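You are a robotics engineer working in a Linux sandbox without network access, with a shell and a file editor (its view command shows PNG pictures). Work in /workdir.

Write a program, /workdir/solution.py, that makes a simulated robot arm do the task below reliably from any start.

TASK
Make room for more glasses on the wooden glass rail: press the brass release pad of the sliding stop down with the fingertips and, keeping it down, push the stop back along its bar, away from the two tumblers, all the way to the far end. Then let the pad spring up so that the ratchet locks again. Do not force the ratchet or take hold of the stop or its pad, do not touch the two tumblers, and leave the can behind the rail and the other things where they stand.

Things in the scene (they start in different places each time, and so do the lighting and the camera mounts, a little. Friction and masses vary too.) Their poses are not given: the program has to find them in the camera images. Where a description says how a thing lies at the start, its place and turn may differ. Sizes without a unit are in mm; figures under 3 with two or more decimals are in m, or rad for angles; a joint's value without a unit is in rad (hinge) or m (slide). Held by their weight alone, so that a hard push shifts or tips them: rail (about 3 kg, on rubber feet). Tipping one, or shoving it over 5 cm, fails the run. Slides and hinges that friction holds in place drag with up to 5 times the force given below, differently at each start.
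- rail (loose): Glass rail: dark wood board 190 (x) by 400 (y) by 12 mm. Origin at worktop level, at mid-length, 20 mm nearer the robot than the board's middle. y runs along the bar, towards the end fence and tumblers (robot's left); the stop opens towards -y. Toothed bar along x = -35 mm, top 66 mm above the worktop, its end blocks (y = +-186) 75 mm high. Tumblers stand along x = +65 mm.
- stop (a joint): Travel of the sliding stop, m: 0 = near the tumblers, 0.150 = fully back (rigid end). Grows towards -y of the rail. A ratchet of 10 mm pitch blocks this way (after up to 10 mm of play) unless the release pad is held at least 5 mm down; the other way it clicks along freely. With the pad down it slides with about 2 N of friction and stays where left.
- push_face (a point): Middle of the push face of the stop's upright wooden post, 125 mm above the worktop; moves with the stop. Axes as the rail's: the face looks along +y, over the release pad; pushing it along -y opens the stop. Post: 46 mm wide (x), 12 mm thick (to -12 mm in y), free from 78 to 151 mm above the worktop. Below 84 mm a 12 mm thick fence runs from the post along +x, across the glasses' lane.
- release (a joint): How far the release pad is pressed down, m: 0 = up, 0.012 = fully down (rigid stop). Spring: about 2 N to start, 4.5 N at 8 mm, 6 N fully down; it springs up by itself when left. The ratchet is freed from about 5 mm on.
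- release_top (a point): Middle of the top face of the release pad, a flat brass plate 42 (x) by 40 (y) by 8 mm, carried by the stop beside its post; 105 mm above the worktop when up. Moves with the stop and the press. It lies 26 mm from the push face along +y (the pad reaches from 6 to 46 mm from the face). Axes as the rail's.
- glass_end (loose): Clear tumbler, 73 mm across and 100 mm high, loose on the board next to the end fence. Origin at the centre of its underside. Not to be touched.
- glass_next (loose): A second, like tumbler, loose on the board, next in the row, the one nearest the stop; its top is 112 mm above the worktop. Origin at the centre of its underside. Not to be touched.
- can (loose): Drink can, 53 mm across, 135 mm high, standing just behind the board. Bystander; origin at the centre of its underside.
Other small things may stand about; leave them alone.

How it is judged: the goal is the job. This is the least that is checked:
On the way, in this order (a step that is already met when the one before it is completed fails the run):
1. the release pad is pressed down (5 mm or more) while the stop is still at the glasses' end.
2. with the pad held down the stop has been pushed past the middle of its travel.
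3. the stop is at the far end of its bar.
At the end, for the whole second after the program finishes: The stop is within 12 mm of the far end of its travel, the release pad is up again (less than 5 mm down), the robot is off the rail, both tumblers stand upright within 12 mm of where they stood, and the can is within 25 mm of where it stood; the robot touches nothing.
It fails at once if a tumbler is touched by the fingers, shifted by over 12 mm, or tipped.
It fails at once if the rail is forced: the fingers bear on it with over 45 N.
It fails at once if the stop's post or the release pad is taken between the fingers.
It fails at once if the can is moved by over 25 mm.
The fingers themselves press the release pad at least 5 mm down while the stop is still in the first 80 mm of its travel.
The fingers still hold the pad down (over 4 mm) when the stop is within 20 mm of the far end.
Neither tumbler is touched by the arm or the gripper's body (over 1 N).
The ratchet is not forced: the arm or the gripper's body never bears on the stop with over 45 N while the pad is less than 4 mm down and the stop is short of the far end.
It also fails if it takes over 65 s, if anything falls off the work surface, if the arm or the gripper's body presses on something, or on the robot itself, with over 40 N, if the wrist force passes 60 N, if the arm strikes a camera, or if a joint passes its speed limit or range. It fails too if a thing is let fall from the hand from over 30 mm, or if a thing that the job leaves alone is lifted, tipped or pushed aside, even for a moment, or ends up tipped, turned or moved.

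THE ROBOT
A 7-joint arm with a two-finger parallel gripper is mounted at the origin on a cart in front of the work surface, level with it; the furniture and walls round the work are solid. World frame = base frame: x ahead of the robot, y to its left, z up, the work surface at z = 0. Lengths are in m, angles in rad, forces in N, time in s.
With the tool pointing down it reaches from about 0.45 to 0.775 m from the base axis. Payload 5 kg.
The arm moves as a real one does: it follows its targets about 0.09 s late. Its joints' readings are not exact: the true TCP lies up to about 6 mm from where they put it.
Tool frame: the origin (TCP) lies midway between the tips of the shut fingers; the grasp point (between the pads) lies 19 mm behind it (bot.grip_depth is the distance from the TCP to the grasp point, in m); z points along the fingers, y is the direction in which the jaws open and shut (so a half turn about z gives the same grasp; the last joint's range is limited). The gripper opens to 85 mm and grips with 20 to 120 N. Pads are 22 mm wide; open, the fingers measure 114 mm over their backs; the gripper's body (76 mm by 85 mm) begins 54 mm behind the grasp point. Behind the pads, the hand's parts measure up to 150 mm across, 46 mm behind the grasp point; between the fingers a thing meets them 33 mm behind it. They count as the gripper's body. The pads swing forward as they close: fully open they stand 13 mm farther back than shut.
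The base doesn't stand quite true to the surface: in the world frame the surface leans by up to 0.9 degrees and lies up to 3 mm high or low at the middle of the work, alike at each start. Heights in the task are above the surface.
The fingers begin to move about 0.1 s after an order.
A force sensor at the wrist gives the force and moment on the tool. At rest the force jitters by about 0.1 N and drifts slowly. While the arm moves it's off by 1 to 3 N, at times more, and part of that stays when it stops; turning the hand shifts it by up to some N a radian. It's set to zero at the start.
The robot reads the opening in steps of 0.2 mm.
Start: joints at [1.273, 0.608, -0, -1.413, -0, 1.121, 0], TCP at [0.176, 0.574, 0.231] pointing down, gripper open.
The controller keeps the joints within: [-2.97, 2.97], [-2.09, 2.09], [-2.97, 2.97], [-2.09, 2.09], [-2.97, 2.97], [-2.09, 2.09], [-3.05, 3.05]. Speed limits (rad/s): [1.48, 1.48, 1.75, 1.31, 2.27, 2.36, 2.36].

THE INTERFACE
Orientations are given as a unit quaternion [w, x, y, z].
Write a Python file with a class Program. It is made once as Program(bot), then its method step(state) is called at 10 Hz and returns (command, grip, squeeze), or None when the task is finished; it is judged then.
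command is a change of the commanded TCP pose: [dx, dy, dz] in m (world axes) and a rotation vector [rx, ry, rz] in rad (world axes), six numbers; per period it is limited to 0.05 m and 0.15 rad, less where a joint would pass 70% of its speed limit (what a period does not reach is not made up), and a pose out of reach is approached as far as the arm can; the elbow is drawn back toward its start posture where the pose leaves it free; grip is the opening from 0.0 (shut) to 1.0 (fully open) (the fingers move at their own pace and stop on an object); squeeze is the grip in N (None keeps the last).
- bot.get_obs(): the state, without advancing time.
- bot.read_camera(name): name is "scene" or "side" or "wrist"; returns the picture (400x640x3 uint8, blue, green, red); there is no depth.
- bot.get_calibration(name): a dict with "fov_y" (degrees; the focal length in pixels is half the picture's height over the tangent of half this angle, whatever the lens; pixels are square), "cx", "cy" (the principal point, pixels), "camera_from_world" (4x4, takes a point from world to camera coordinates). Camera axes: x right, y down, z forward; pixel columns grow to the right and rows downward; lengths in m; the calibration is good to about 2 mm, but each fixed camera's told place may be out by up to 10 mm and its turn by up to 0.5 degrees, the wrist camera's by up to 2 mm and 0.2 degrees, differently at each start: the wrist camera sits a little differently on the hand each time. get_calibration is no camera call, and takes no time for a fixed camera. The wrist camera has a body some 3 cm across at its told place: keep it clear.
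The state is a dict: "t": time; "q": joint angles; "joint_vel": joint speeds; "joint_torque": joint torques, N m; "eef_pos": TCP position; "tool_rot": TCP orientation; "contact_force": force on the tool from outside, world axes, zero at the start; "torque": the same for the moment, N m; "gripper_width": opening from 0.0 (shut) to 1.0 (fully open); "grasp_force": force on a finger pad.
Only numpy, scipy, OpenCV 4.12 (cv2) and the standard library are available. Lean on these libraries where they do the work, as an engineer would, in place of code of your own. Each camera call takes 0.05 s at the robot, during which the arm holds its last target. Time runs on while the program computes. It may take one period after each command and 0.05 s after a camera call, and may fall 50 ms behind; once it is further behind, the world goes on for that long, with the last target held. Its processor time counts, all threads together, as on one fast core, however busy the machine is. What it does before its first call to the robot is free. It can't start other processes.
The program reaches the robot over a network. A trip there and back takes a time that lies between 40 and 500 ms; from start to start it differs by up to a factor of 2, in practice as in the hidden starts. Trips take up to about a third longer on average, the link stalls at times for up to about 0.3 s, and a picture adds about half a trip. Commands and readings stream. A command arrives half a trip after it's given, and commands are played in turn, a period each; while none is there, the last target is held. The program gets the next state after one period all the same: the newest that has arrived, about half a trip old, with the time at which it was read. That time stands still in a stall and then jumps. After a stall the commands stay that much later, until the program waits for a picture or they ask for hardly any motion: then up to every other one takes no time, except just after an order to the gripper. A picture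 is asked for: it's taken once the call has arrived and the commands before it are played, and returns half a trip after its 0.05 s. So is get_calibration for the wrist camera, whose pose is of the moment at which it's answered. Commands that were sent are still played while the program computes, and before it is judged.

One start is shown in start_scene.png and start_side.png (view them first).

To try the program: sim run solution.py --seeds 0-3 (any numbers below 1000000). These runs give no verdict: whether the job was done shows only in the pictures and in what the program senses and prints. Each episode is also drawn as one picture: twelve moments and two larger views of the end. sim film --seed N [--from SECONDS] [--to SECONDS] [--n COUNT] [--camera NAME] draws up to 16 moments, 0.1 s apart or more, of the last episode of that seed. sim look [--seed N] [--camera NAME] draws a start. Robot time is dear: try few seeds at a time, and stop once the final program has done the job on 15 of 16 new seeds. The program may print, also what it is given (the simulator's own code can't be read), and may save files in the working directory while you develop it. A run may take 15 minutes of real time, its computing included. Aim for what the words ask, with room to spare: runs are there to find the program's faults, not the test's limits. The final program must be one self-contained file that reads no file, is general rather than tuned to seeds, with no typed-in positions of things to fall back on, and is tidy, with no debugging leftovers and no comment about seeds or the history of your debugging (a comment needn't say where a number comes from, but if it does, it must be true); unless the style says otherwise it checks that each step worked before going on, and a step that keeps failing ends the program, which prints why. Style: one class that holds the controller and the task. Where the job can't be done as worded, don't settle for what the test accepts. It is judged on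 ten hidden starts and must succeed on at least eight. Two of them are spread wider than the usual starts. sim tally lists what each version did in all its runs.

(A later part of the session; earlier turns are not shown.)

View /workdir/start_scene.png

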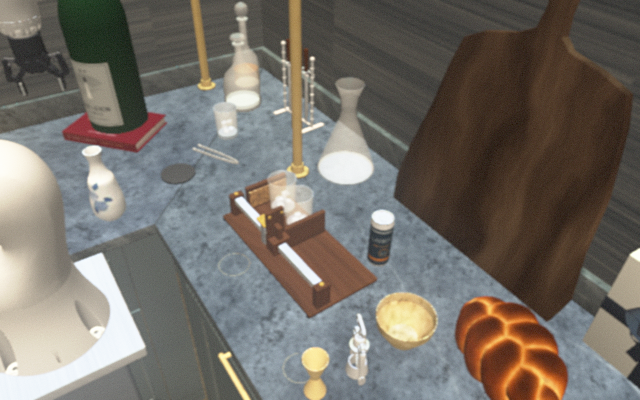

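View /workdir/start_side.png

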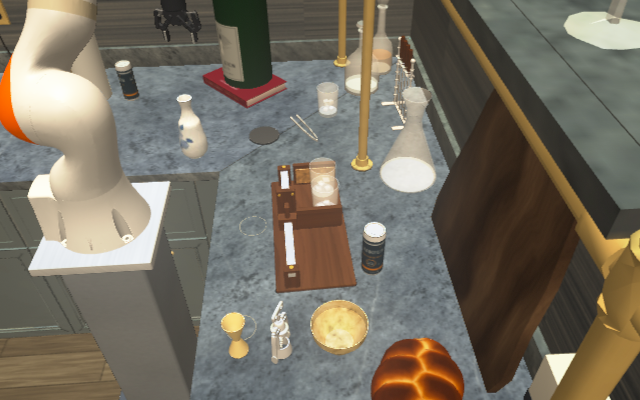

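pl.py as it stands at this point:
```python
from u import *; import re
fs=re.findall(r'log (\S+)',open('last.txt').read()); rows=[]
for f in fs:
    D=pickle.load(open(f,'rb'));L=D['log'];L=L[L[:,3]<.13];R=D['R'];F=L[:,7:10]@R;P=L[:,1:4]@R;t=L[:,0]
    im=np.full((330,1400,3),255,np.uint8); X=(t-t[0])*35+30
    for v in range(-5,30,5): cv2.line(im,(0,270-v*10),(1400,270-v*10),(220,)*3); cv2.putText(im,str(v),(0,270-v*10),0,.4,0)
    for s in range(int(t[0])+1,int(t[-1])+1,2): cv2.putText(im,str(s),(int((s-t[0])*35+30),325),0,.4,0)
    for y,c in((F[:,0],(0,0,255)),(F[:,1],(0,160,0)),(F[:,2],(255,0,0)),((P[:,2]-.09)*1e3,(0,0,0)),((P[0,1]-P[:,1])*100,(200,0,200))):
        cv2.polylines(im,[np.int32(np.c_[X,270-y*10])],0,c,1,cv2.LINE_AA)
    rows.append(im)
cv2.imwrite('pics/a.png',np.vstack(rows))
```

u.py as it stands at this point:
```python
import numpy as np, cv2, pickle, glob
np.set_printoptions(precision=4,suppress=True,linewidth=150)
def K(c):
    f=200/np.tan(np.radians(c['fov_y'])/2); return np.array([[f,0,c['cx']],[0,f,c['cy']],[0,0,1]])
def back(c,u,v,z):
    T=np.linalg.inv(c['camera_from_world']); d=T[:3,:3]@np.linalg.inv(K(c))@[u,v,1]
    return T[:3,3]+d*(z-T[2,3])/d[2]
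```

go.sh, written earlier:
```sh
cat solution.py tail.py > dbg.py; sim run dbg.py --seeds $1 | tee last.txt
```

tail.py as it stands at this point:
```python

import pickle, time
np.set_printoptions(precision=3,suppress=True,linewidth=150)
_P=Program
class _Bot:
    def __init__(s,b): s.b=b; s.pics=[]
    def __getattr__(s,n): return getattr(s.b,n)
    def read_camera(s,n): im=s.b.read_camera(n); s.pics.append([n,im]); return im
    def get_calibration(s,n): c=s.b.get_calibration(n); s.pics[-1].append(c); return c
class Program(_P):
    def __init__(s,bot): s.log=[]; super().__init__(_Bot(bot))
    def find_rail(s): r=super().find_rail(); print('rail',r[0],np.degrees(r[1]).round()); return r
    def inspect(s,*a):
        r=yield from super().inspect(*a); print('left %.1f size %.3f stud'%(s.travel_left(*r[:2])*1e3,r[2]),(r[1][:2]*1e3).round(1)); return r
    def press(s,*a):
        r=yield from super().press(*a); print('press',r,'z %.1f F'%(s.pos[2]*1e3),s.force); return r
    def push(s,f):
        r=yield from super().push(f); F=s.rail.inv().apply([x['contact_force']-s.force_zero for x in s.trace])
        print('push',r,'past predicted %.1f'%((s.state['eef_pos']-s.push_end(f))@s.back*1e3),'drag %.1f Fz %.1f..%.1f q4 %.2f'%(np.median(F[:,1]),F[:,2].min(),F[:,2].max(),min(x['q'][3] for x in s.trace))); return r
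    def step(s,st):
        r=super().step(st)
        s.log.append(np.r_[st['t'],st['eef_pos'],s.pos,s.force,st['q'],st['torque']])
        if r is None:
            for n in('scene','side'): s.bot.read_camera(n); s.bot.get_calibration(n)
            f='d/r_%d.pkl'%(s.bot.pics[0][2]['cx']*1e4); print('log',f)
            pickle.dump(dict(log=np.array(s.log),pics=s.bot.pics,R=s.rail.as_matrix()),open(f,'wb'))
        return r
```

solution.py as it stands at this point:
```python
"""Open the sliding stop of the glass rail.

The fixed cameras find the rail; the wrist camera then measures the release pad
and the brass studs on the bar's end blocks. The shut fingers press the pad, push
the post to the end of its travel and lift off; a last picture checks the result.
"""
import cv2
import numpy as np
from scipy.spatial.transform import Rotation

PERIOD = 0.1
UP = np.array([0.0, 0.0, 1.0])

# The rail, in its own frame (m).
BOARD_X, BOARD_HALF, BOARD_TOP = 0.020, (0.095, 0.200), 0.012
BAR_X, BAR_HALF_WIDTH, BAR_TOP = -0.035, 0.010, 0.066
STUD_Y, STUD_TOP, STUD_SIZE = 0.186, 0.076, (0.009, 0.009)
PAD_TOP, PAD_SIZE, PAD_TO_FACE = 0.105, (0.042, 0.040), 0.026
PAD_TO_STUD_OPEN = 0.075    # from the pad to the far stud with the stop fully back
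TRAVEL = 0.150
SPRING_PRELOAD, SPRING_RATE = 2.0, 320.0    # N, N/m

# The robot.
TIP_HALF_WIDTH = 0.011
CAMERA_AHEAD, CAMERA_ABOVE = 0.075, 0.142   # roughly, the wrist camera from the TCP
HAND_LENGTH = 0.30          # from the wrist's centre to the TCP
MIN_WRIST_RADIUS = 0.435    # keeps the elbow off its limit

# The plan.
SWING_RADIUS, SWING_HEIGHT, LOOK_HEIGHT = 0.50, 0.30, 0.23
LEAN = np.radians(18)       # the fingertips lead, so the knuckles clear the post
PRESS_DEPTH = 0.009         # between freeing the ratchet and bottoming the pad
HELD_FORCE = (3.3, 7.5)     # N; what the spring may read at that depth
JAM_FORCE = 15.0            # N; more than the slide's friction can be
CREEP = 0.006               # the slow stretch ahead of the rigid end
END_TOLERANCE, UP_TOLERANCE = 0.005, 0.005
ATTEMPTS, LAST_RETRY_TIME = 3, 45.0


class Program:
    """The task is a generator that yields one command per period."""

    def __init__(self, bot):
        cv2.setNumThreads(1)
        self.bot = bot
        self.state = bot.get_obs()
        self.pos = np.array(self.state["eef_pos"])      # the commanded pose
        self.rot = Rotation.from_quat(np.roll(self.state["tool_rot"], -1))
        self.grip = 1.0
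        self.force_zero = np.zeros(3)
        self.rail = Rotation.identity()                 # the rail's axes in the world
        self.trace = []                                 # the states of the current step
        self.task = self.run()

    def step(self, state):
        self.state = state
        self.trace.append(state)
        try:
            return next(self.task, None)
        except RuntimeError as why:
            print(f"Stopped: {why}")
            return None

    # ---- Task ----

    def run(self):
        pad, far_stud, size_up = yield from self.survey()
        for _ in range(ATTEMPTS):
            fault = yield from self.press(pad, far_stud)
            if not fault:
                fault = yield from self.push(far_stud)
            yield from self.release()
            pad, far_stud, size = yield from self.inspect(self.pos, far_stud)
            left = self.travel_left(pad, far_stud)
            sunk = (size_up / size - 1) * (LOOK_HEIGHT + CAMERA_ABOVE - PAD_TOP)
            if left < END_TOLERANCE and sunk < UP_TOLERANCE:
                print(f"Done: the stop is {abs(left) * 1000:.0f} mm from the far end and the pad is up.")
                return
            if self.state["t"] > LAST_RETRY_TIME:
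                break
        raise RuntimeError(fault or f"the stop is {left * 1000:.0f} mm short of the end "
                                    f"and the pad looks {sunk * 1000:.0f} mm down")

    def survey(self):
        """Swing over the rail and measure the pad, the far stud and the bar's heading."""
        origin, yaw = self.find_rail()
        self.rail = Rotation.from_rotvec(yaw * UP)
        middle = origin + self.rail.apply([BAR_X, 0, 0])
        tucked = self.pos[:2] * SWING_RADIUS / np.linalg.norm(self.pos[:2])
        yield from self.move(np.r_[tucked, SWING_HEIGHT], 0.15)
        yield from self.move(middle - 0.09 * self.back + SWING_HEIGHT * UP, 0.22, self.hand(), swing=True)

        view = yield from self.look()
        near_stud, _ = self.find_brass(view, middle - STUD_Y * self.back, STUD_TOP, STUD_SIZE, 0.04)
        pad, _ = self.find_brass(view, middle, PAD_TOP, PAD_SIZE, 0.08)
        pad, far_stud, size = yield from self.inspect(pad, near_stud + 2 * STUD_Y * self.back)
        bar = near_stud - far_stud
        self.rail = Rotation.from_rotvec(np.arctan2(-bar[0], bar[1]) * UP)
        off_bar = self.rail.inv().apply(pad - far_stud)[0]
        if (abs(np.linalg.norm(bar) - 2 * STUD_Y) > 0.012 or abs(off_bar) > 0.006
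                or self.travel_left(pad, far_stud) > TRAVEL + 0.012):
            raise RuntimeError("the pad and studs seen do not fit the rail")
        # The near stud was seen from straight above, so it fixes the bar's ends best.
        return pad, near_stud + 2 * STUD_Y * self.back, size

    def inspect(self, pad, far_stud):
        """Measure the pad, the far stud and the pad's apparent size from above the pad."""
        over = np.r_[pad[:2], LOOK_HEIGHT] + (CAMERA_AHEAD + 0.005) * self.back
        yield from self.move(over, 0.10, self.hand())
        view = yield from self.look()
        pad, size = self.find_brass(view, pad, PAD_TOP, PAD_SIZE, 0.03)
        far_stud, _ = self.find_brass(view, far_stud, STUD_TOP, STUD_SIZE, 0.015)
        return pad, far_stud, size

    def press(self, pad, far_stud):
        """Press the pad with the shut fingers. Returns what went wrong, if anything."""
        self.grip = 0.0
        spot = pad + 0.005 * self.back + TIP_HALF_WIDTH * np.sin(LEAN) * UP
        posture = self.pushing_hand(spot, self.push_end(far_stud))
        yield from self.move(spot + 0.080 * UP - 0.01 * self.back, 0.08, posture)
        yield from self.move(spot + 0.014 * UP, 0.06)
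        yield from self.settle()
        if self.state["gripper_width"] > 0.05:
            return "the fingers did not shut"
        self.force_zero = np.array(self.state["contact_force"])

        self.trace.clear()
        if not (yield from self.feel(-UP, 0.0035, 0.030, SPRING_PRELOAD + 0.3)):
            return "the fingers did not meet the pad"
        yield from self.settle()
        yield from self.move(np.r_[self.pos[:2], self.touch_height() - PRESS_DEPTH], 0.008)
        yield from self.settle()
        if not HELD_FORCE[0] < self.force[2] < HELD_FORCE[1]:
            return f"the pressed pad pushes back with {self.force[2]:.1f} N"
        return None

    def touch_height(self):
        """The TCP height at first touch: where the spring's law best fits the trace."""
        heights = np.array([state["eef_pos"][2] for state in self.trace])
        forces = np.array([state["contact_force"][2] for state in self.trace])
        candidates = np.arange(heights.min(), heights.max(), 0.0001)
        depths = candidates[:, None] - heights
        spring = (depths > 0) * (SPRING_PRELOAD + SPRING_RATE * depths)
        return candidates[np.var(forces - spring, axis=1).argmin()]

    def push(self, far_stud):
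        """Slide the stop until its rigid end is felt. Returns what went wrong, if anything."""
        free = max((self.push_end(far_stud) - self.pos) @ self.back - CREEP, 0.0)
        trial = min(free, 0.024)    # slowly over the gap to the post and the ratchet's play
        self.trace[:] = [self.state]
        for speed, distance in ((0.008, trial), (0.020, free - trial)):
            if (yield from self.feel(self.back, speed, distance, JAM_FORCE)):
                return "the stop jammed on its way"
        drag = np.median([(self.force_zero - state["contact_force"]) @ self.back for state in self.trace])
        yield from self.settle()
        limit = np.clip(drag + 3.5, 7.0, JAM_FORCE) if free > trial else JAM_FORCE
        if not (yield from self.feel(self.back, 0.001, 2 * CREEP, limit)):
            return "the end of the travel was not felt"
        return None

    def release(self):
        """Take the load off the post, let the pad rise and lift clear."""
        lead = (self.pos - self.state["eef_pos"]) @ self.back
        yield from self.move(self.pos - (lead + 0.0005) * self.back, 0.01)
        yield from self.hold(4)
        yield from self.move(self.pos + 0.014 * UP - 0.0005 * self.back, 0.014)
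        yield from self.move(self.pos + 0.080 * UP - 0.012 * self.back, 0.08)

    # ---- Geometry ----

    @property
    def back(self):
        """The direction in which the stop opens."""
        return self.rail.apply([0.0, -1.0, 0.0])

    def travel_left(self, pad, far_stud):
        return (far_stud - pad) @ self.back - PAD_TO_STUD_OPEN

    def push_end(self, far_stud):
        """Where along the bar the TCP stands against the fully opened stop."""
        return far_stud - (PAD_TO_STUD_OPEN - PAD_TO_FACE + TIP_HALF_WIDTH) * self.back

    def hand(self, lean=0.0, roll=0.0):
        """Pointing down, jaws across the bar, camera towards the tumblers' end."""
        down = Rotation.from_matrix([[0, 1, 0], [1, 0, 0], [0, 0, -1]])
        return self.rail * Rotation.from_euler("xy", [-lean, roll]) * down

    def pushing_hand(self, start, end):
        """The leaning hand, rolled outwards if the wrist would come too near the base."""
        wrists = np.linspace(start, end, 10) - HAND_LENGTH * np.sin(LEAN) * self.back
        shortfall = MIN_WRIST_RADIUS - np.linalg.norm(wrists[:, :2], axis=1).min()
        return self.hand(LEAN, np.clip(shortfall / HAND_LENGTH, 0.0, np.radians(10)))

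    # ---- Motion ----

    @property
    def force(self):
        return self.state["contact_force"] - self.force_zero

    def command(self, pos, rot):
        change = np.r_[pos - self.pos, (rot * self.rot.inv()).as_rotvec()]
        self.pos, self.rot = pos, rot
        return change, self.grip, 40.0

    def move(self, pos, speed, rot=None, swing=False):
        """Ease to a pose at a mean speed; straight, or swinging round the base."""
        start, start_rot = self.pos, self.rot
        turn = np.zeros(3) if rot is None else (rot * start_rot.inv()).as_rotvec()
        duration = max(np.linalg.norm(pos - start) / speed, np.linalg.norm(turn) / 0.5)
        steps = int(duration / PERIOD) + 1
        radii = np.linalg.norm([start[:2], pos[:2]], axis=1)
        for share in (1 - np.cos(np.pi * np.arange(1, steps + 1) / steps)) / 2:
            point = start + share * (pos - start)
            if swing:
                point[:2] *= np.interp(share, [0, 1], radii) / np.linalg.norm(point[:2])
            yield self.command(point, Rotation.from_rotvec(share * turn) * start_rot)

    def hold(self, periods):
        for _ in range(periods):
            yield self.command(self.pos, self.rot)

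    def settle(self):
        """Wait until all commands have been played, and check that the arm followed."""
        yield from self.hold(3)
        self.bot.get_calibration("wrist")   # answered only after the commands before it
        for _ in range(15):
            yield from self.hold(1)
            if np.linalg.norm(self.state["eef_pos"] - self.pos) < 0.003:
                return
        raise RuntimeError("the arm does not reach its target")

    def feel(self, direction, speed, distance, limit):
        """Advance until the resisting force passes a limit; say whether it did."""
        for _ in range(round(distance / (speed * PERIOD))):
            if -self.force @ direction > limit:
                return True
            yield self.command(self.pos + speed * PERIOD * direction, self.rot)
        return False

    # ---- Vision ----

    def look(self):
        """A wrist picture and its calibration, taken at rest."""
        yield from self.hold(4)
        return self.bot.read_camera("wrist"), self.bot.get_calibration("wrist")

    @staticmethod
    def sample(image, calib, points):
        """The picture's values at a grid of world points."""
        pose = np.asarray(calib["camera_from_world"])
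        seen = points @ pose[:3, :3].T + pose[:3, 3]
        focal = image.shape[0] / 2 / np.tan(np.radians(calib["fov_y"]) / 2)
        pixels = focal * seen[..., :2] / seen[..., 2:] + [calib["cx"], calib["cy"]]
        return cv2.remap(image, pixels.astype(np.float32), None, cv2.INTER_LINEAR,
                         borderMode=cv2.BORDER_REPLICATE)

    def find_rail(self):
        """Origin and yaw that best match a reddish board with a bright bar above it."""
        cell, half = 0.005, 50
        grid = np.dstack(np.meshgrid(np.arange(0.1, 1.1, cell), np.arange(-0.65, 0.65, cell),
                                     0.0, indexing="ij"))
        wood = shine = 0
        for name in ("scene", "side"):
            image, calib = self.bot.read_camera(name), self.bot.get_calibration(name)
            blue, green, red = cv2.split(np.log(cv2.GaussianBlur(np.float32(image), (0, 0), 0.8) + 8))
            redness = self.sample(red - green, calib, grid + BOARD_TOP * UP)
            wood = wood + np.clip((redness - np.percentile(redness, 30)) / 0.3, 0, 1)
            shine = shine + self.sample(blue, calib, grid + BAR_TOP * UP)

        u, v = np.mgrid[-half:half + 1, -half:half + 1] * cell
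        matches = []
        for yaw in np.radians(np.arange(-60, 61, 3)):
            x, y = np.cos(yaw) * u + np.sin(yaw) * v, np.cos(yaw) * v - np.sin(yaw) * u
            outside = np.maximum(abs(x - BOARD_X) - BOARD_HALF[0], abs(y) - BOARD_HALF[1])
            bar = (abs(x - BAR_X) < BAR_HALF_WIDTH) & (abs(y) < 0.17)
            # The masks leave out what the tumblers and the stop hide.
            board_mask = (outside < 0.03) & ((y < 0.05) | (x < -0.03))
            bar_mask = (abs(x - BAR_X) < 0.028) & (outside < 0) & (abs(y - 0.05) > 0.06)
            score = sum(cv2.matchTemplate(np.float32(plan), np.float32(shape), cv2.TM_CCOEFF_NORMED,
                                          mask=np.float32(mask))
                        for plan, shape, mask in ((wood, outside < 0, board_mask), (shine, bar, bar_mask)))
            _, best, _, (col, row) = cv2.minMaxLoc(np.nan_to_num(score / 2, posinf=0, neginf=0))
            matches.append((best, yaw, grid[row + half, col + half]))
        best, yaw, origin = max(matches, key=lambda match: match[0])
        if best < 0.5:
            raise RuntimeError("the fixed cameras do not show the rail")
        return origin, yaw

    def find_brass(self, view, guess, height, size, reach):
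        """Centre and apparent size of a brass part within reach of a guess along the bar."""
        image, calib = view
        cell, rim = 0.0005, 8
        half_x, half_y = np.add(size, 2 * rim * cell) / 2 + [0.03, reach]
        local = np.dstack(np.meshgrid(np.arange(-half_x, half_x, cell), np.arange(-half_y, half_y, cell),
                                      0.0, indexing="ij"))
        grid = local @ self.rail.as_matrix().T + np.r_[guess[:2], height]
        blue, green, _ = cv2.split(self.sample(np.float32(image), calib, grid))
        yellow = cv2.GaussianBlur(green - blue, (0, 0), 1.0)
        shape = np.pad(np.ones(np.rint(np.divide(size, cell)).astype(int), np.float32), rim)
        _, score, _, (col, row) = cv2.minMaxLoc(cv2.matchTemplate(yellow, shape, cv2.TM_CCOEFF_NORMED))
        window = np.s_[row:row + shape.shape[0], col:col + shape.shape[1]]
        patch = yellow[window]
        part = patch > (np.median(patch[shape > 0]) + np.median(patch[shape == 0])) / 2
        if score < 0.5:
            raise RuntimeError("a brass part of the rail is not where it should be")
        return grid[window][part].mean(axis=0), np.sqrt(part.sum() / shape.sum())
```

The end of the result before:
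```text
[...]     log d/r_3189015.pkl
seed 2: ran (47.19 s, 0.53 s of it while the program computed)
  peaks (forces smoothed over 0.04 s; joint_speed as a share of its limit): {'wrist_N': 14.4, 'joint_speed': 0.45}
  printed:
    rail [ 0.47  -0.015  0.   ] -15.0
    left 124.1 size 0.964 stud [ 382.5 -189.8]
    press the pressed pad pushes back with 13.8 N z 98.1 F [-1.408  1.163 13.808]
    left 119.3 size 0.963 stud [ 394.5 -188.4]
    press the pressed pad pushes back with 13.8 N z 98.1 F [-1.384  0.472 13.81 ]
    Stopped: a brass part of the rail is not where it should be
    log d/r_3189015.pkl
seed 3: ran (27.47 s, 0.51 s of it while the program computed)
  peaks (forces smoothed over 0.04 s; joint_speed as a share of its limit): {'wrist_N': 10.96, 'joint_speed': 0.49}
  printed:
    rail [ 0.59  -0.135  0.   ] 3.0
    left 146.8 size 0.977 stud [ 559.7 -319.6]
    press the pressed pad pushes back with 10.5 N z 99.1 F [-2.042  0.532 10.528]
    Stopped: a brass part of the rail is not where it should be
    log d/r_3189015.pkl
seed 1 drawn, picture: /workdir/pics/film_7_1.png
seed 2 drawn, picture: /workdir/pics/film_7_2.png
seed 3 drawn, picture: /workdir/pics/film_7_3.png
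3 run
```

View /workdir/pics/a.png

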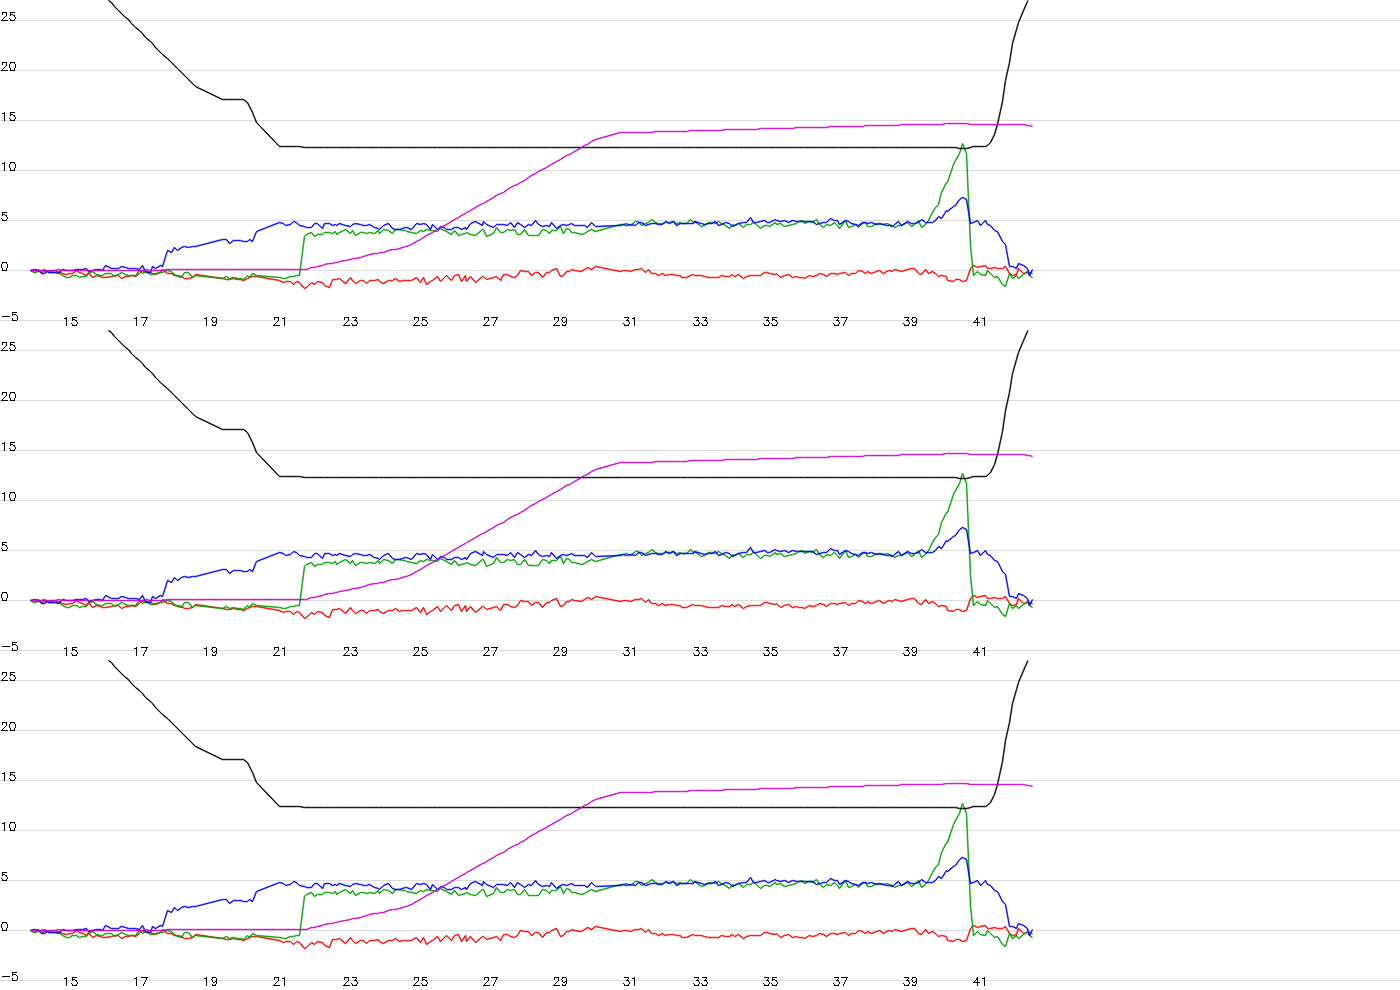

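```bash
cd /workdir; sed -i "s/s.bot.pics\[0\]\[2\]\['cx'\]\*1e4/s.bot.pics[0][1].sum()/" tail.py; sed 's/LAST_RETRY_TIME = 3/LAST_RETRY_TIME = 1/' solution.py | cat - tail.py > dbg.py; sim run dbg.py --seeds 2-3 | tee last.txt; python3 pl.py; python3 -c "
from u import *; import re
fs=re.findall(r'log (\S+)',open('last.txt').read())
cv2.imwrite('pics/b.png',np.hstack([np.vstack([p[1] for p in pickle.load(open(f,'rb'))['pics'][2:5]]) for f in fs]))"
```

View /workdir/pics/a.png

View /workdir/pics/b.png

```text
seed 2: ran (30.37 s, 0.53 s of it while the program computed)
  peaks (forces smoothed over 0.04 s; joint_speed as a share of its limit): {'wrist_N': 14.4, 'joint_speed': 0.45}
  printed:
    rail [ 0.47  -0.015  0.   ] -15.0
    left 124.1 size 0.964 stud [ 382.5 -189.8]
    press the pressed pad pushes back with 13.8 N z 98.1 F [-1.408  1.163 13.808]
    left 119.3 size 0.963 stud [ 394.5 -188.4]
    Stopped: the pressed pad pushes back with 13.8 N
    log d/r_75765097.pkl
seed 3: ran (27.47 s, 0.51 s of it while the program computed)
  peaks (forces smoothed over 0.04 s; joint_speed as a share of its limit): {'wrist_N': 10.96, 'joint_speed': 0.49}
  printed:
    rail [ 0.59  -0.135  0.   ] 3.0
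    left 146.8 size 0.977 stud [ 559.7 -319.6]
    press the pressed pad pushes back with 10.5 N z 99.1 F [-2.042  0.532 10.528]
    Stopped: a brass part of the rail is not where it should be
    log d/r_71990428.pkl
seed 2 drawn, picture: /workdir/pics/film_9_2.png
seed 3 drawn, picture: /workdir/pics/film_9_3.png
2 run
```

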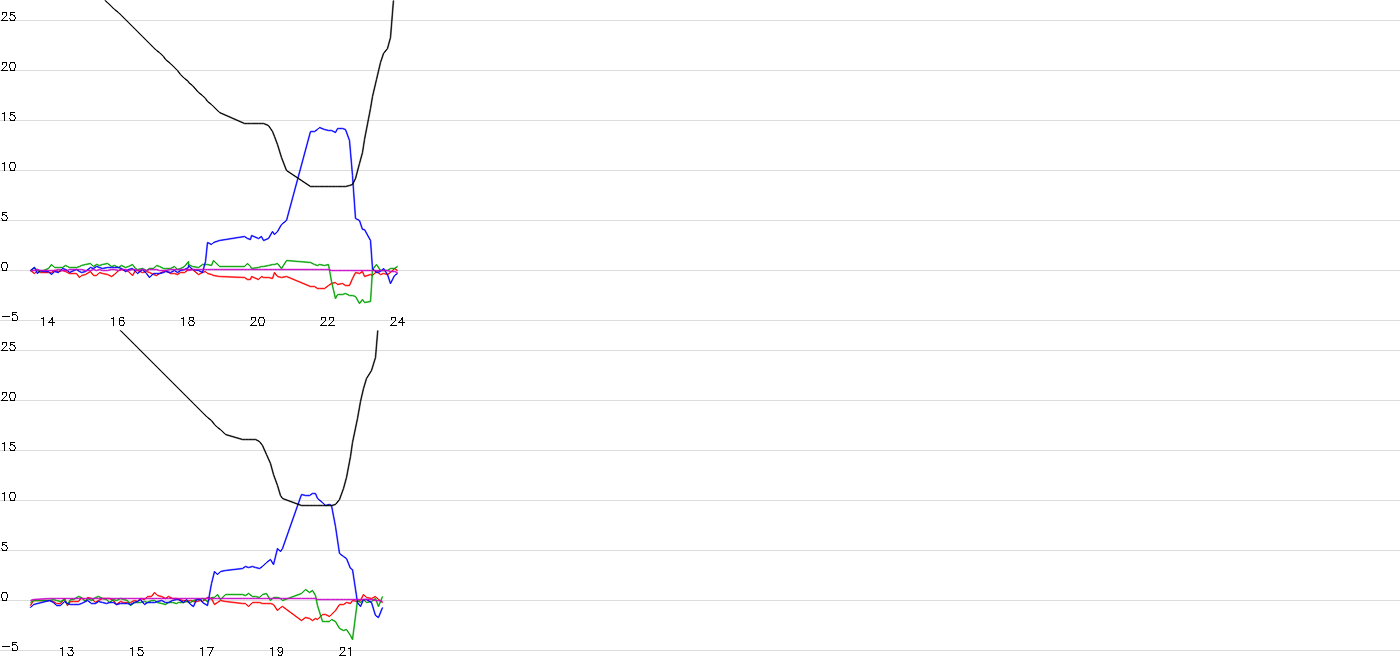

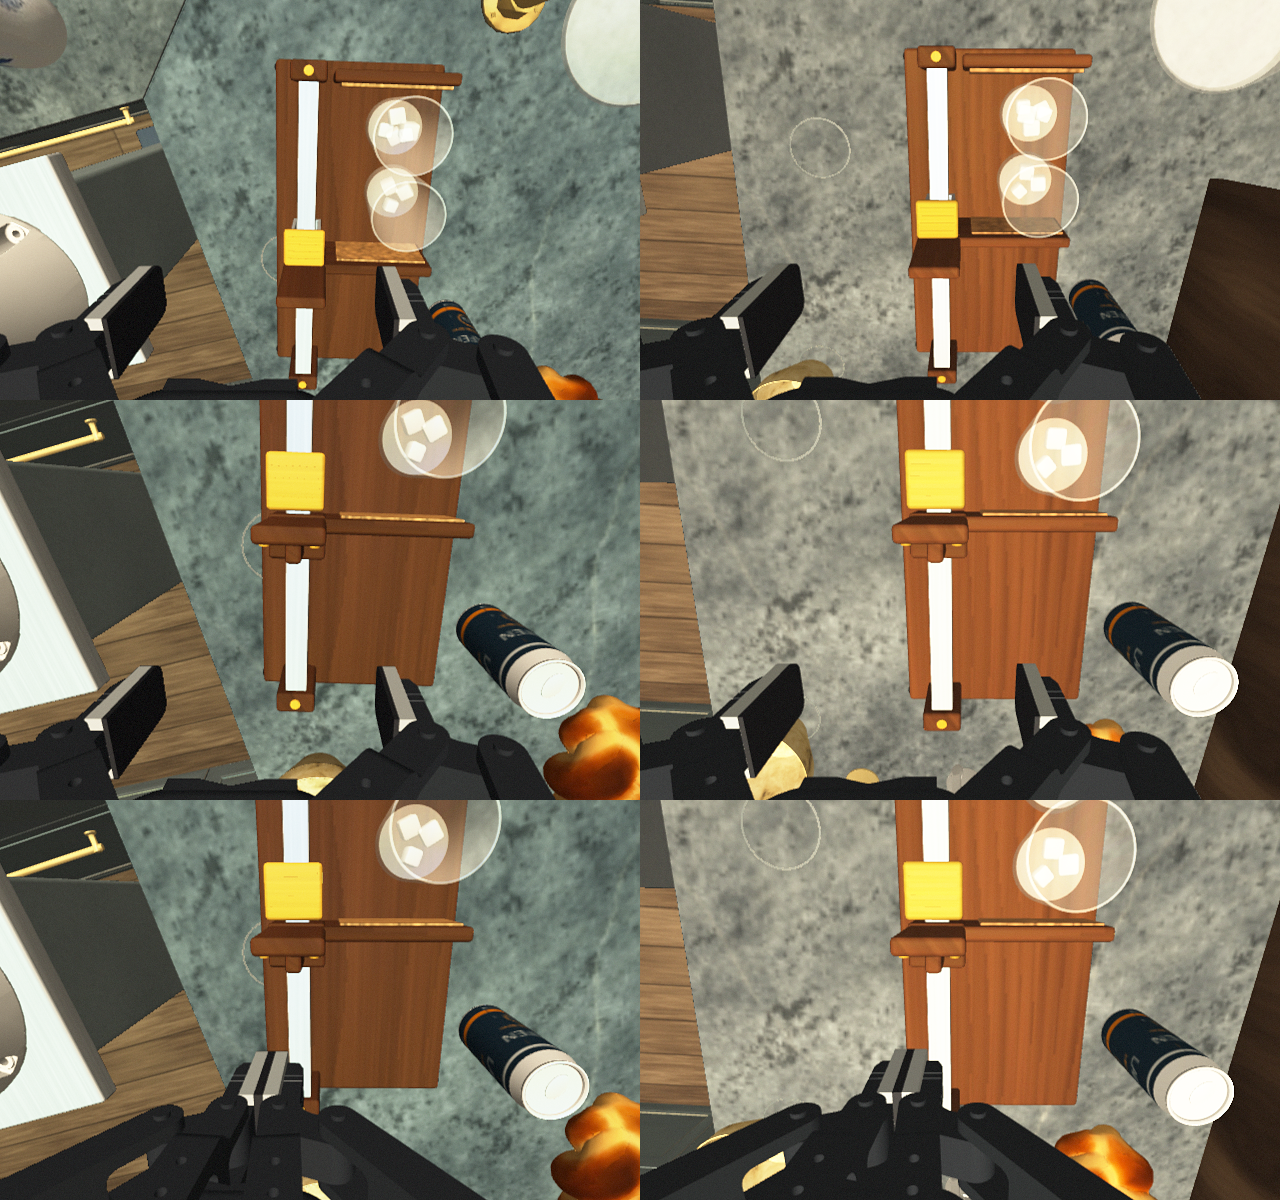

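```bash
cd /workdir; cat > ed.py <<'E'
s=open('solution.py').read()
def rep(a,b):
    global s
    assert s.count(a)==1,a
    s=s.replace(a,b)
a=s.index('    def touch_height'); b=s.index('    def push(self')
s=s[:a]+'''    def press_height(self):
        """The TCP height for holding the pad, from the force step at first touch.

        The pad may rest a few mm down; the step then exceeds the spring's preload.
        """
        heights = np.array([state["eef_pos"][2] for state in self.trace])
        forces = np.array([state["contact_force"][2] for state in self.trace])
        fits = []
        for touch in np.arange(heights.min() + 0.0002, heights.max() - 0.0002, 0.0002):
            pressed = heights < touch
            rest = forces - pressed * SPRING_RATE * (touch - heights)
            jump = rest[pressed].mean() - rest[~pressed][-12:].mean()
            fits.append((np.var(rest - pressed * jump), touch, jump))
        _, touch, jump = min(fits)
        rest_depth = (jump - SPRING_PRELOAD) / SPRING_RATE
        return touch - PRESS_DEPTH + np.clip(rest_depth, 0.0, MAX_REST_DEPTH)

'''+s[b:]
rep("self.touch_height() - PRESS_DEPTH","self.press_height()")
rep("= 2.0, 320.0","= 1.8, 320.0")
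rep("SPRING_PRELOAD + 0.3","SPRING_PRELOAD + 0.5")
rep("PRESS_DEPTH = 0.009         # between freeing the ratchet and bottoming the pad\n","PRESS_DEPTH = 0.0087        # between freeing the ratchet and bottoming the pad\nMAX_REST_DEPTH = 0.0027     # the most that is allowed for, so the ratchet is always freed\n")
rep("""        over = np.r_[pad[:2], LOOK""","""        self.grip = 1.0     # shut fingers would hide the stud
        over = np.r_[pad[:2], LOOK""")
rep("distance, JAM_FORCE)","distance, JAM_FORCE, ride=True)")
rep("2 * CREEP, limit","CREEP + 0.008, limit")
rep("CREEP = 0.006 ","CREEP = 0.005 ")
rep('''distance, limit):
        """Advance until the resisting force passes a limit; say whether it did."""''','''distance, limit, ride=False):
        """Advance until the resisting force passes a limit; say whether it did.

        With ride, the hand rises slowly whenever the pad bottoms under it.
        """''')
rep("""            yield self.command(self.pos + speed * PERIOD * direction, self.rot)""","""            rise = 0.0006 if ride and self.force[2] > HELD_FORCE[1] else 0.0
            yield self.command(self.pos + (speed * direction + rise * UP) * PERIOD, self.rot)""")
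open('solution.py','w').write(s)
E
python3 ed.py; sh go.sh 2-5; python3 pl.py
```

View /workdir/pics/a.png

```text
seed 2: ran (44.74 s, 0.53 s of it while the program computed)
  peaks (forces smoothed over 0.04 s; joint_speed as a share of its limit): {'wrist_N': 15.23, 'joint_speed': 0.47}
  printed:
    rail [ 0.47  -0.015  0.   ] -15.0
    left 124.1 size 0.964 stud [ 382.5 -189.8]
    press None z 100.5 F [-0.583  0.558  4.537]
    push None past predicted 0.2 drag 5.2 Fz 3.9..5.1 q4 -2.02
    left -0.2 size 0.974 stud [ 383.7 -189.2]
    Done: the stop is 0 mm from the far end and the pad is up.
    log d/r_75765097.pkl
seed 3: ran (46.23 s, 0.51 s of it while the program computed)
  peaks (forces smoothed over 0.04 s; joint_speed as a share of its limit): {'wrist_N': 17.13, 'joint_speed': 0.49}
  printed:
    rail [ 0.59  -0.135  0.   ] 3.0
    left 146.8 size 0.977 stud [ 559.7 -319.6]
    press None z 101.7 F [-0.873  0.093  4.585]
    push None past predicted 2.6 drag 6.2 Fz 4.1..8.1 q4 -1.69
    left 0.3 size 0.984 stud [ 560.5 -317.1]
    Done: the stop is 0 mm from the far end and the pad is up.
    log d/r_71990428.pkl
seed 4: ran (44.03 s, 0.46 s of it while the program computed)
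  peaks (forces smoothed over 0.04 s; joint_speed as a share of its limit): {'wrist_N': 19.86, 'joint_speed': 0.49}
  printed:
    rail [ 0.505 -0.035  0.   ] -18.0
    left 123.2 size 0.969 stud [ 420.9 -197.1]
    press None z 101.3 F [-1.501 -0.513  4.334]
    push None past predicted 2.0 drag 9.0 Fz 4.1..9.0 q4 -1.92
    left -0.9 size 0.980 stud [ 421.6 -196.6]
    Done: the stop is 1 mm from the far end and the pad is up.
    log d/r_79071911.pkl
seed 5: ran (47.04 s, 0.53 s of it while the program computed)
  peaks (forces smoothed over 0.04 s; joint_speed as a share of its limit): {'wrist_N': 15.7, 'joint_speed': 0.48}
  printed:
    rail [ 0.55 -0.03  0.  ] -9.0
    left 146.2 size 0.992 stud [ 490.3 -205.9]
    press None z 102.8 F [-0.494  0.388  4.703]
    push None past predicted 3.4 drag 6.0 Fz 3.8..7.0 q4 -1.77
    left -0.6 size 0.990 stud [ 491.7 -204.9]
    Done: the stop is 1 mm from the far end and the pad is up.
    log d/r_75269720.pkl
seed 2 drawn, picture: /workdir/pics/film_13_2.png
seed 3 drawn, picture: /workdir/pics/film_13_3.png
seed 4 drawn, picture: /workdir/pics/film_13_4.png
seed 5 drawn, picture: /workdir/pics/film_13_5.png
4 run
```

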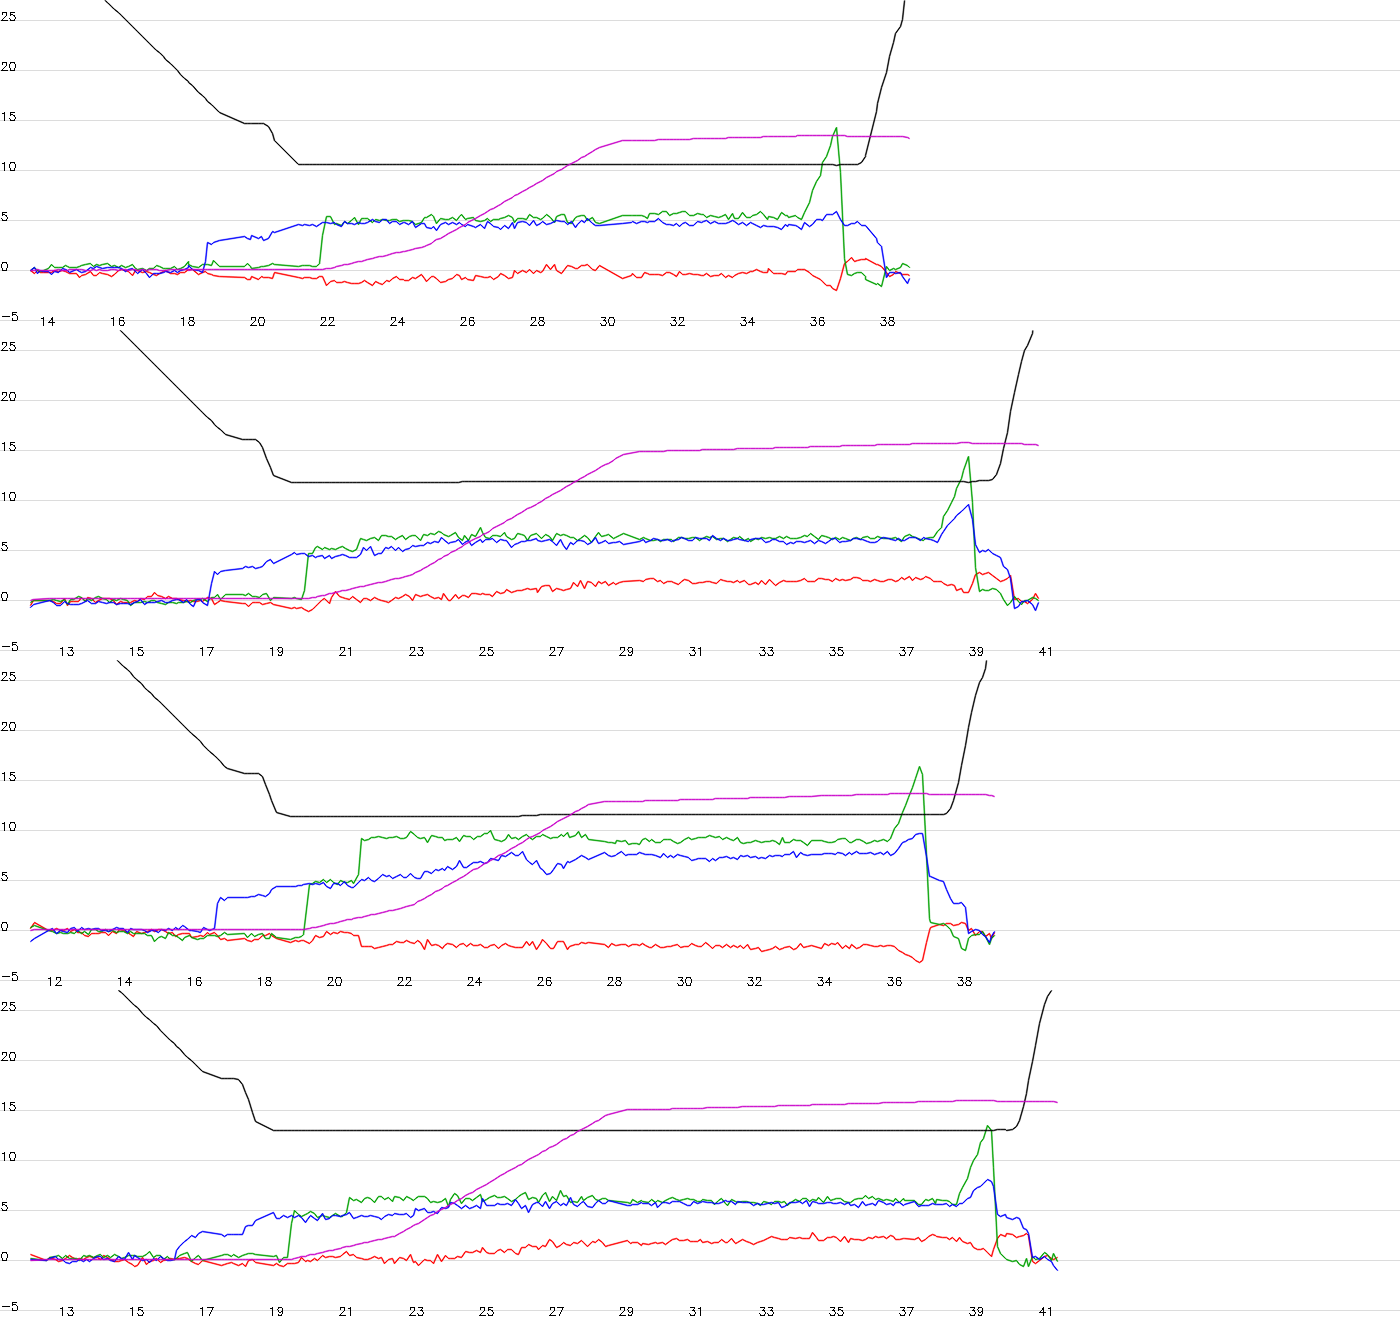

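```bash
cd /workdir; python3 -c "
from u import *; import re
for f in re.findall(r'log (\S+)',open('last.txt').read()):
  D=pickle.load(open(f,'rb'));L=D['log'];L=L[L[:,3]<.12];R=D['R'];F=L[:,7:10]@R;T=L[:,17:20]@R
  A=np.c_[F[:,2],-F[:,1],np.ones(len(F))]; i=F[:,1].argmax(); j=np.argmax(F[:,1]>3)
  c=np.linalg.lstsq(A[:j+8],T[:j+8,0],rcond=None)[0]
  print('pad contact y,z from sensor',c[:2],' end contact height above it ~%.0f mm'%(-(T[i,0]-A[i]@c)/(F[i,1]-4)*1e3))
  k=i+np.argmax(F[i:,2]<1); print('  spring follows the finger up for %.1f..%.1f mm'%((L[k-1,3]-L[i,3])*1e3,(L[k,3]-L[i,3])*1e3))
"; sim film --seed 5 --from 19 --to 39 --n 4 --camera side
```

```text
pad contact y,z from sensor [-0.0727 -0.2314]  end contact height above it ~32 mm
  spring follows the finger up for 7.8..9.3 mm
pad contact y,z from sensor [-0.0607 -0.2029]  end contact height above it ~7 mm
  spring follows the finger up for 7.0..8.9 mm
pad contact y,z from sensor [-0.0512 -0.1921]  end contact height above it ~3 mm
  spring follows the finger up for 6.9..8.7 mm
pad contact y,z from sensor [-0.0586 -0.2043]  end contact height above it ~8 mm
  spring follows the finger up for 5.0..6.9 mm
picture: /workdir/pics/part_1_5.png
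```

View /workdir/pics/part_1_5.png

View /workdir/pics/film_7_1.png

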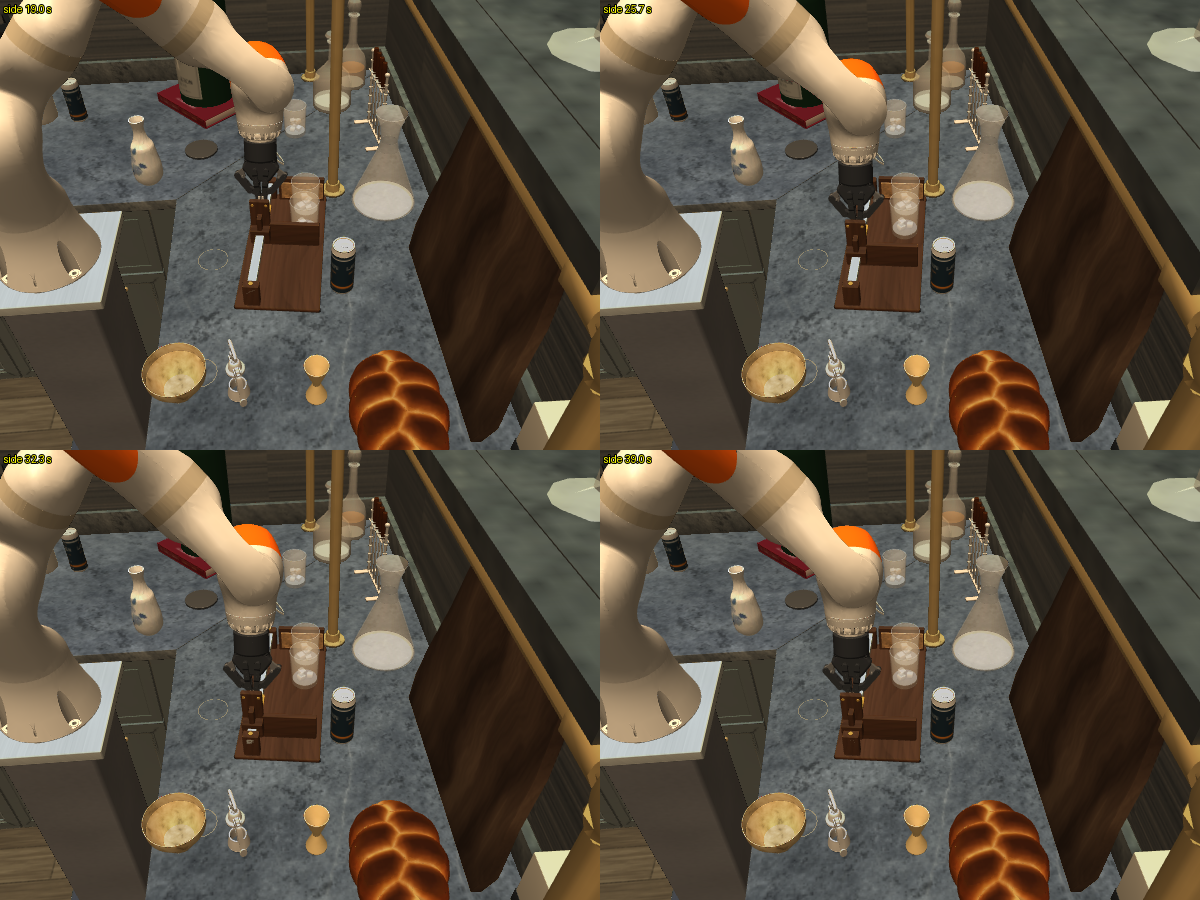

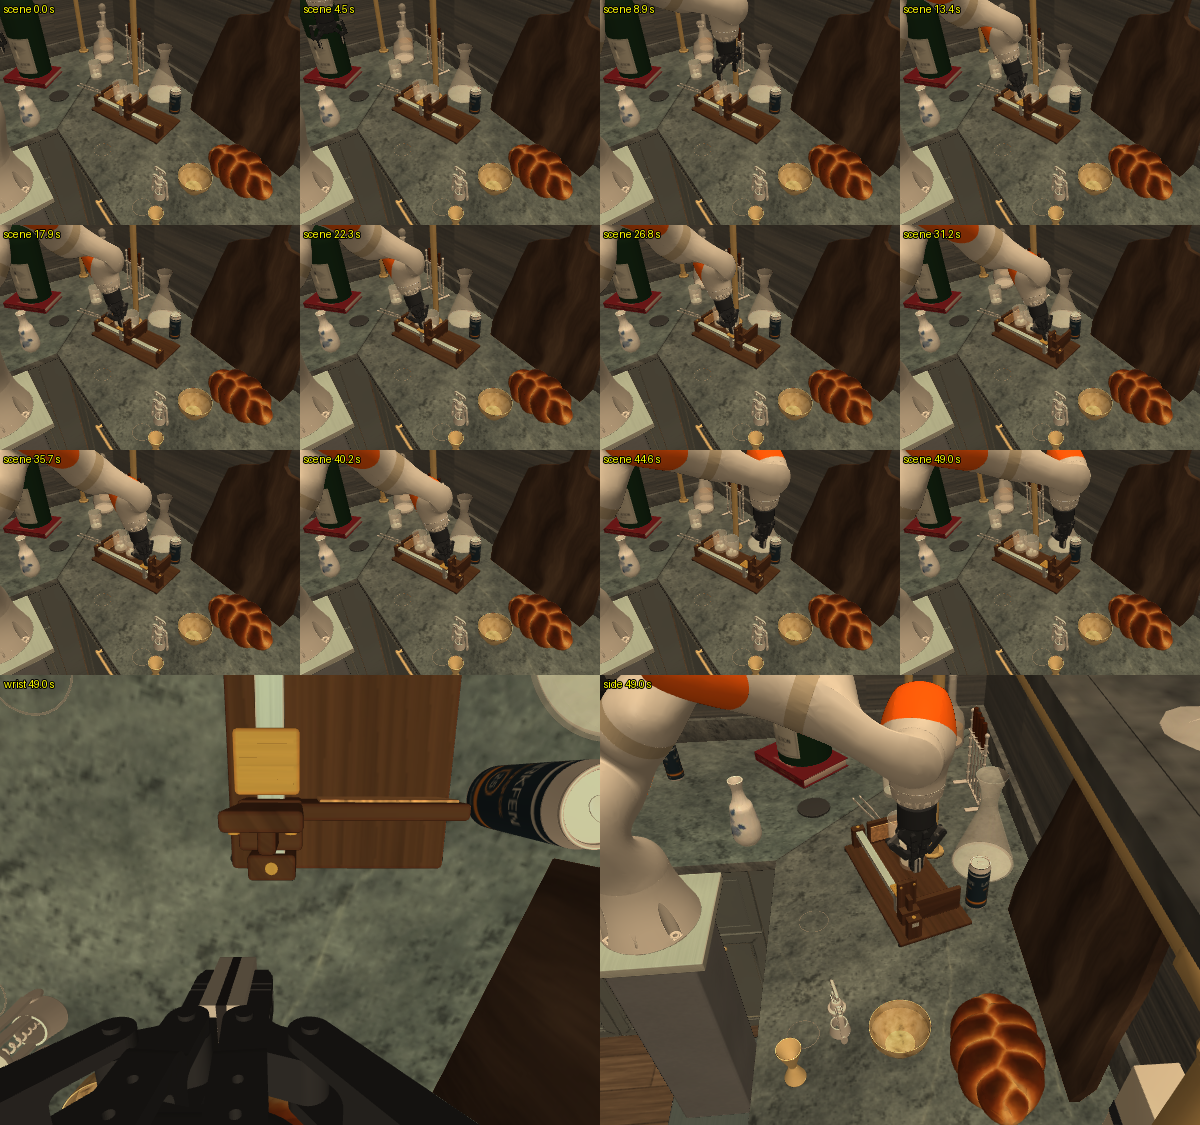

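```bash
cd /workdir; cat > ed.py <<'E'
s=open('solution.py').read()
def rep(a,b):
    global s
    assert s.count(a)==1,a
    s=s.replace(a,b)
rep("HELD_FORCE = (3.3, 7.5)     # N; what the spring may read at that depth\n","HELD_FORCE = 3.3            # N; the least that the spring may read at that depth\nBOTTOMED_FORCE = 9.0        # N; more than the spring can give\n")
rep("ride and self.force[2] > HELD_FORCE[1]","ride and self.force[2] > BOTTOMED_FORCE")
rep("""        if not HELD_FORCE[0] < self.force[2] < HELD_FORCE[1]:""","""        if self.force[2] > BOTTOMED_FORCE:
            yield from self.move(self.pos + 0.003 * UP, 0.008)
            yield from self.settle()
        if not HELD_FORCE < self.force[2] < BOTTOMED_FORCE:""")
rep("at that depth","when held down")
rep("MAX_REST_DEPTH = 0.0027     # the most that is allowed for, so the ratchet is always freed","MAX_REST_DEPTH = 0.0027     # caps the pad's estimated rest depth, so the press is never too short")
open('solution.py','w').write(s)
E
python3 ed.py; sh go.sh 101-108 | grep -v drawn; cp last.txt b1.txt
```

```text
seed 101: ran (41.47 s, 0.52 s of it while the program computed)
  peaks (forces smoothed over 0.04 s; joint_speed as a share of its limit): {'wrist_N': 11.83, 'joint_speed': 0.51}
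  printed:
    rail [0.46  0.025 0.   ] 3.0
    left 136.9 size 0.989 stud [ 436.1 -152.9]
    press None z 101.7 F [0.207 0.101 4.295]
    push None past predicted 0.7 drag 3.9 Fz 3.6..4.8 q4 -2.02
    left -0.4 size 0.985 stud [ 436.7 -151.5]
    Done: the stop is 0 mm from the far end and the pad is up.
    log d/r_70138203.pkl
seed 102: ran (45.29 s, 0.49 s of it while the program computed)
  peaks (forces smoothed over 0.04 s; joint_speed as a share of its limit): {'wrist_N': 12.49, 'joint_speed': 0.49}
  printed:
    rail [ 0.535 -0.065  0.   ] -6.0
    left 120.0 size 0.967 stud [ 477.8 -221.6]
    press None z 101.3 F [-0.788  0.061  4.974]
    push None past predicted 2.5 drag 2.8 Fz 4.3..5.6 q4 -1.81
    left -0.6 size 0.973 stud [ 478.5 -221.2]
    Done: the stop is 1 mm from the far end and the pad is up.
    log d/r_75206428.pkl
seed 103: ran (41.14 s, 0.5 s of it while the program computed)
  peaks (forces smoothed over 0.04 s; joint_speed as a share of its limit): {'wrist_N': 9.1, 'joint_speed': 0.52}
  printed:
    rail [ 0.535 -0.085  0.   ] 15.0
    left 114.6 size 0.979 stud [ 549.3 -263.9]
    press None z 100.0 F [-1.161  0.281  4.653]
    push None past predicted -4.7 drag 3.0 Fz 4.2..5.7 q4 -1.88
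    left 0.1 size 0.990 stud [ 549.9 -262.7]
    Done: the stop is 0 mm from the far end and the pad is up.
    log d/r_81256256.pkl
seed 104: ran (46.35 s, 0.51 s of it while the program computed)
  peaks (forces smoothed over 0.04 s; joint_speed as a share of its limit): {'wrist_N': 17.8, 'joint_speed': 0.47}
  printed:
    rail [0.55  0.015 0.   ] -15.0
    left 133.7 size 0.968 stud [ 470.7 -150.8]
    press None z 101.1 F [-0.176 -0.017  4.73 ]
    push None past predicted 1.2 drag 6.5 Fz 4.2..7.4 q4 -1.79
    left -0.3 size 0.979 stud [ 471.8 -149.5]
    Done: the stop is 0 mm from the far end and the pad is up.
    log d/r_74422508.pkl
seed 105: ran (46.41 s, 0.51 s of it while the program computed)
  peaks (forces smoothed over 0.04 s; joint_speed as a share of its limit): {'wrist_N': 21.11, 'joint_speed': 0.51}
  printed:
    rail [ 0.5   -0.035  0.   ] 0.0
    left 132.8 size 0.983 stud [ 462.1 -211.9]
    press None z 100.2 F [-0.802 -0.137  4.893]
    push None past predicted 2.7 drag 8.9 Fz 4.1..10.1 q4 -1.94
    left -0.3 size 0.987 stud [ 462.7 -210.7]
    Done: the stop is 0 mm from the far end and the pad is up.
    log d/r_82748650.pkl
seed 106: ran (47.78 s, 0.5 s of it while the program computed)
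  peaks (forces smoothed over 0.04 s; joint_speed as a share of its limit): {'wrist_N': 13.51, 'joint_speed': 0.49}
  printed:
    rail [ 0.535 -0.075  0.   ] 0.0
    left 110.5 size 0.984 stud [ 494.1 -249.4]
    press None z 100.9 F [-0.625  0.733  4.805]
    push None past predicted 2.4 drag 5.4 Fz 4.6..5.9 q4 -1.82
    left 0.2 size 0.984 stud [ 495.  -248.1]
    Done: the stop is 0 mm from the far end and the pad is up.
    log d/r_72611792.pkl
seed 107: ran (48.18 s, 0.53 s of it while the program computed)
  peaks (forces smoothed over 0.04 s; joint_speed as a share of its limit): {'wrist_N': 13.18, 'joint_speed': 0.49}
  printed:
    rail [ 0.525 -0.055  0.   ] 9.0
    left 128.6 size 0.986 stud [ 520.8 -230.4]
    press None z 101.0 F [-0.572  0.159  4.166]
    push None past predicted 2.5 drag 5.2 Fz 3.4..4.8 q4 -1.89
    left -0.4 size 0.988 stud [ 521.3 -229.6]
    Done: the stop is 0 mm from the far end and the pad is up.
    log d/r_77146804.pkl
seed 108: ran (42.61 s, 0.51 s of it while the program computed)
  peaks (forces smoothed over 0.04 s; joint_speed as a share of its limit): {'wrist_N': 18.22, 'joint_speed': 0.5}
  printed:
    rail [ 0.46 -0.02  0.  ] -6.0
    left 137.9 size 0.972 stud [ 401.  -198.7]
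    press None z 101.2 F [-0.359 -0.243  4.249]
    push None past predicted 0.7 drag 6.8 Fz 3.9..7.6 q4 -2.02
    left -0.6 size 0.974 stud [ 402.3 -198.3]
    Done: the stop is 1 mm from the far end and the pad is up.
    log d/r_67659111.pkl
8 run
```

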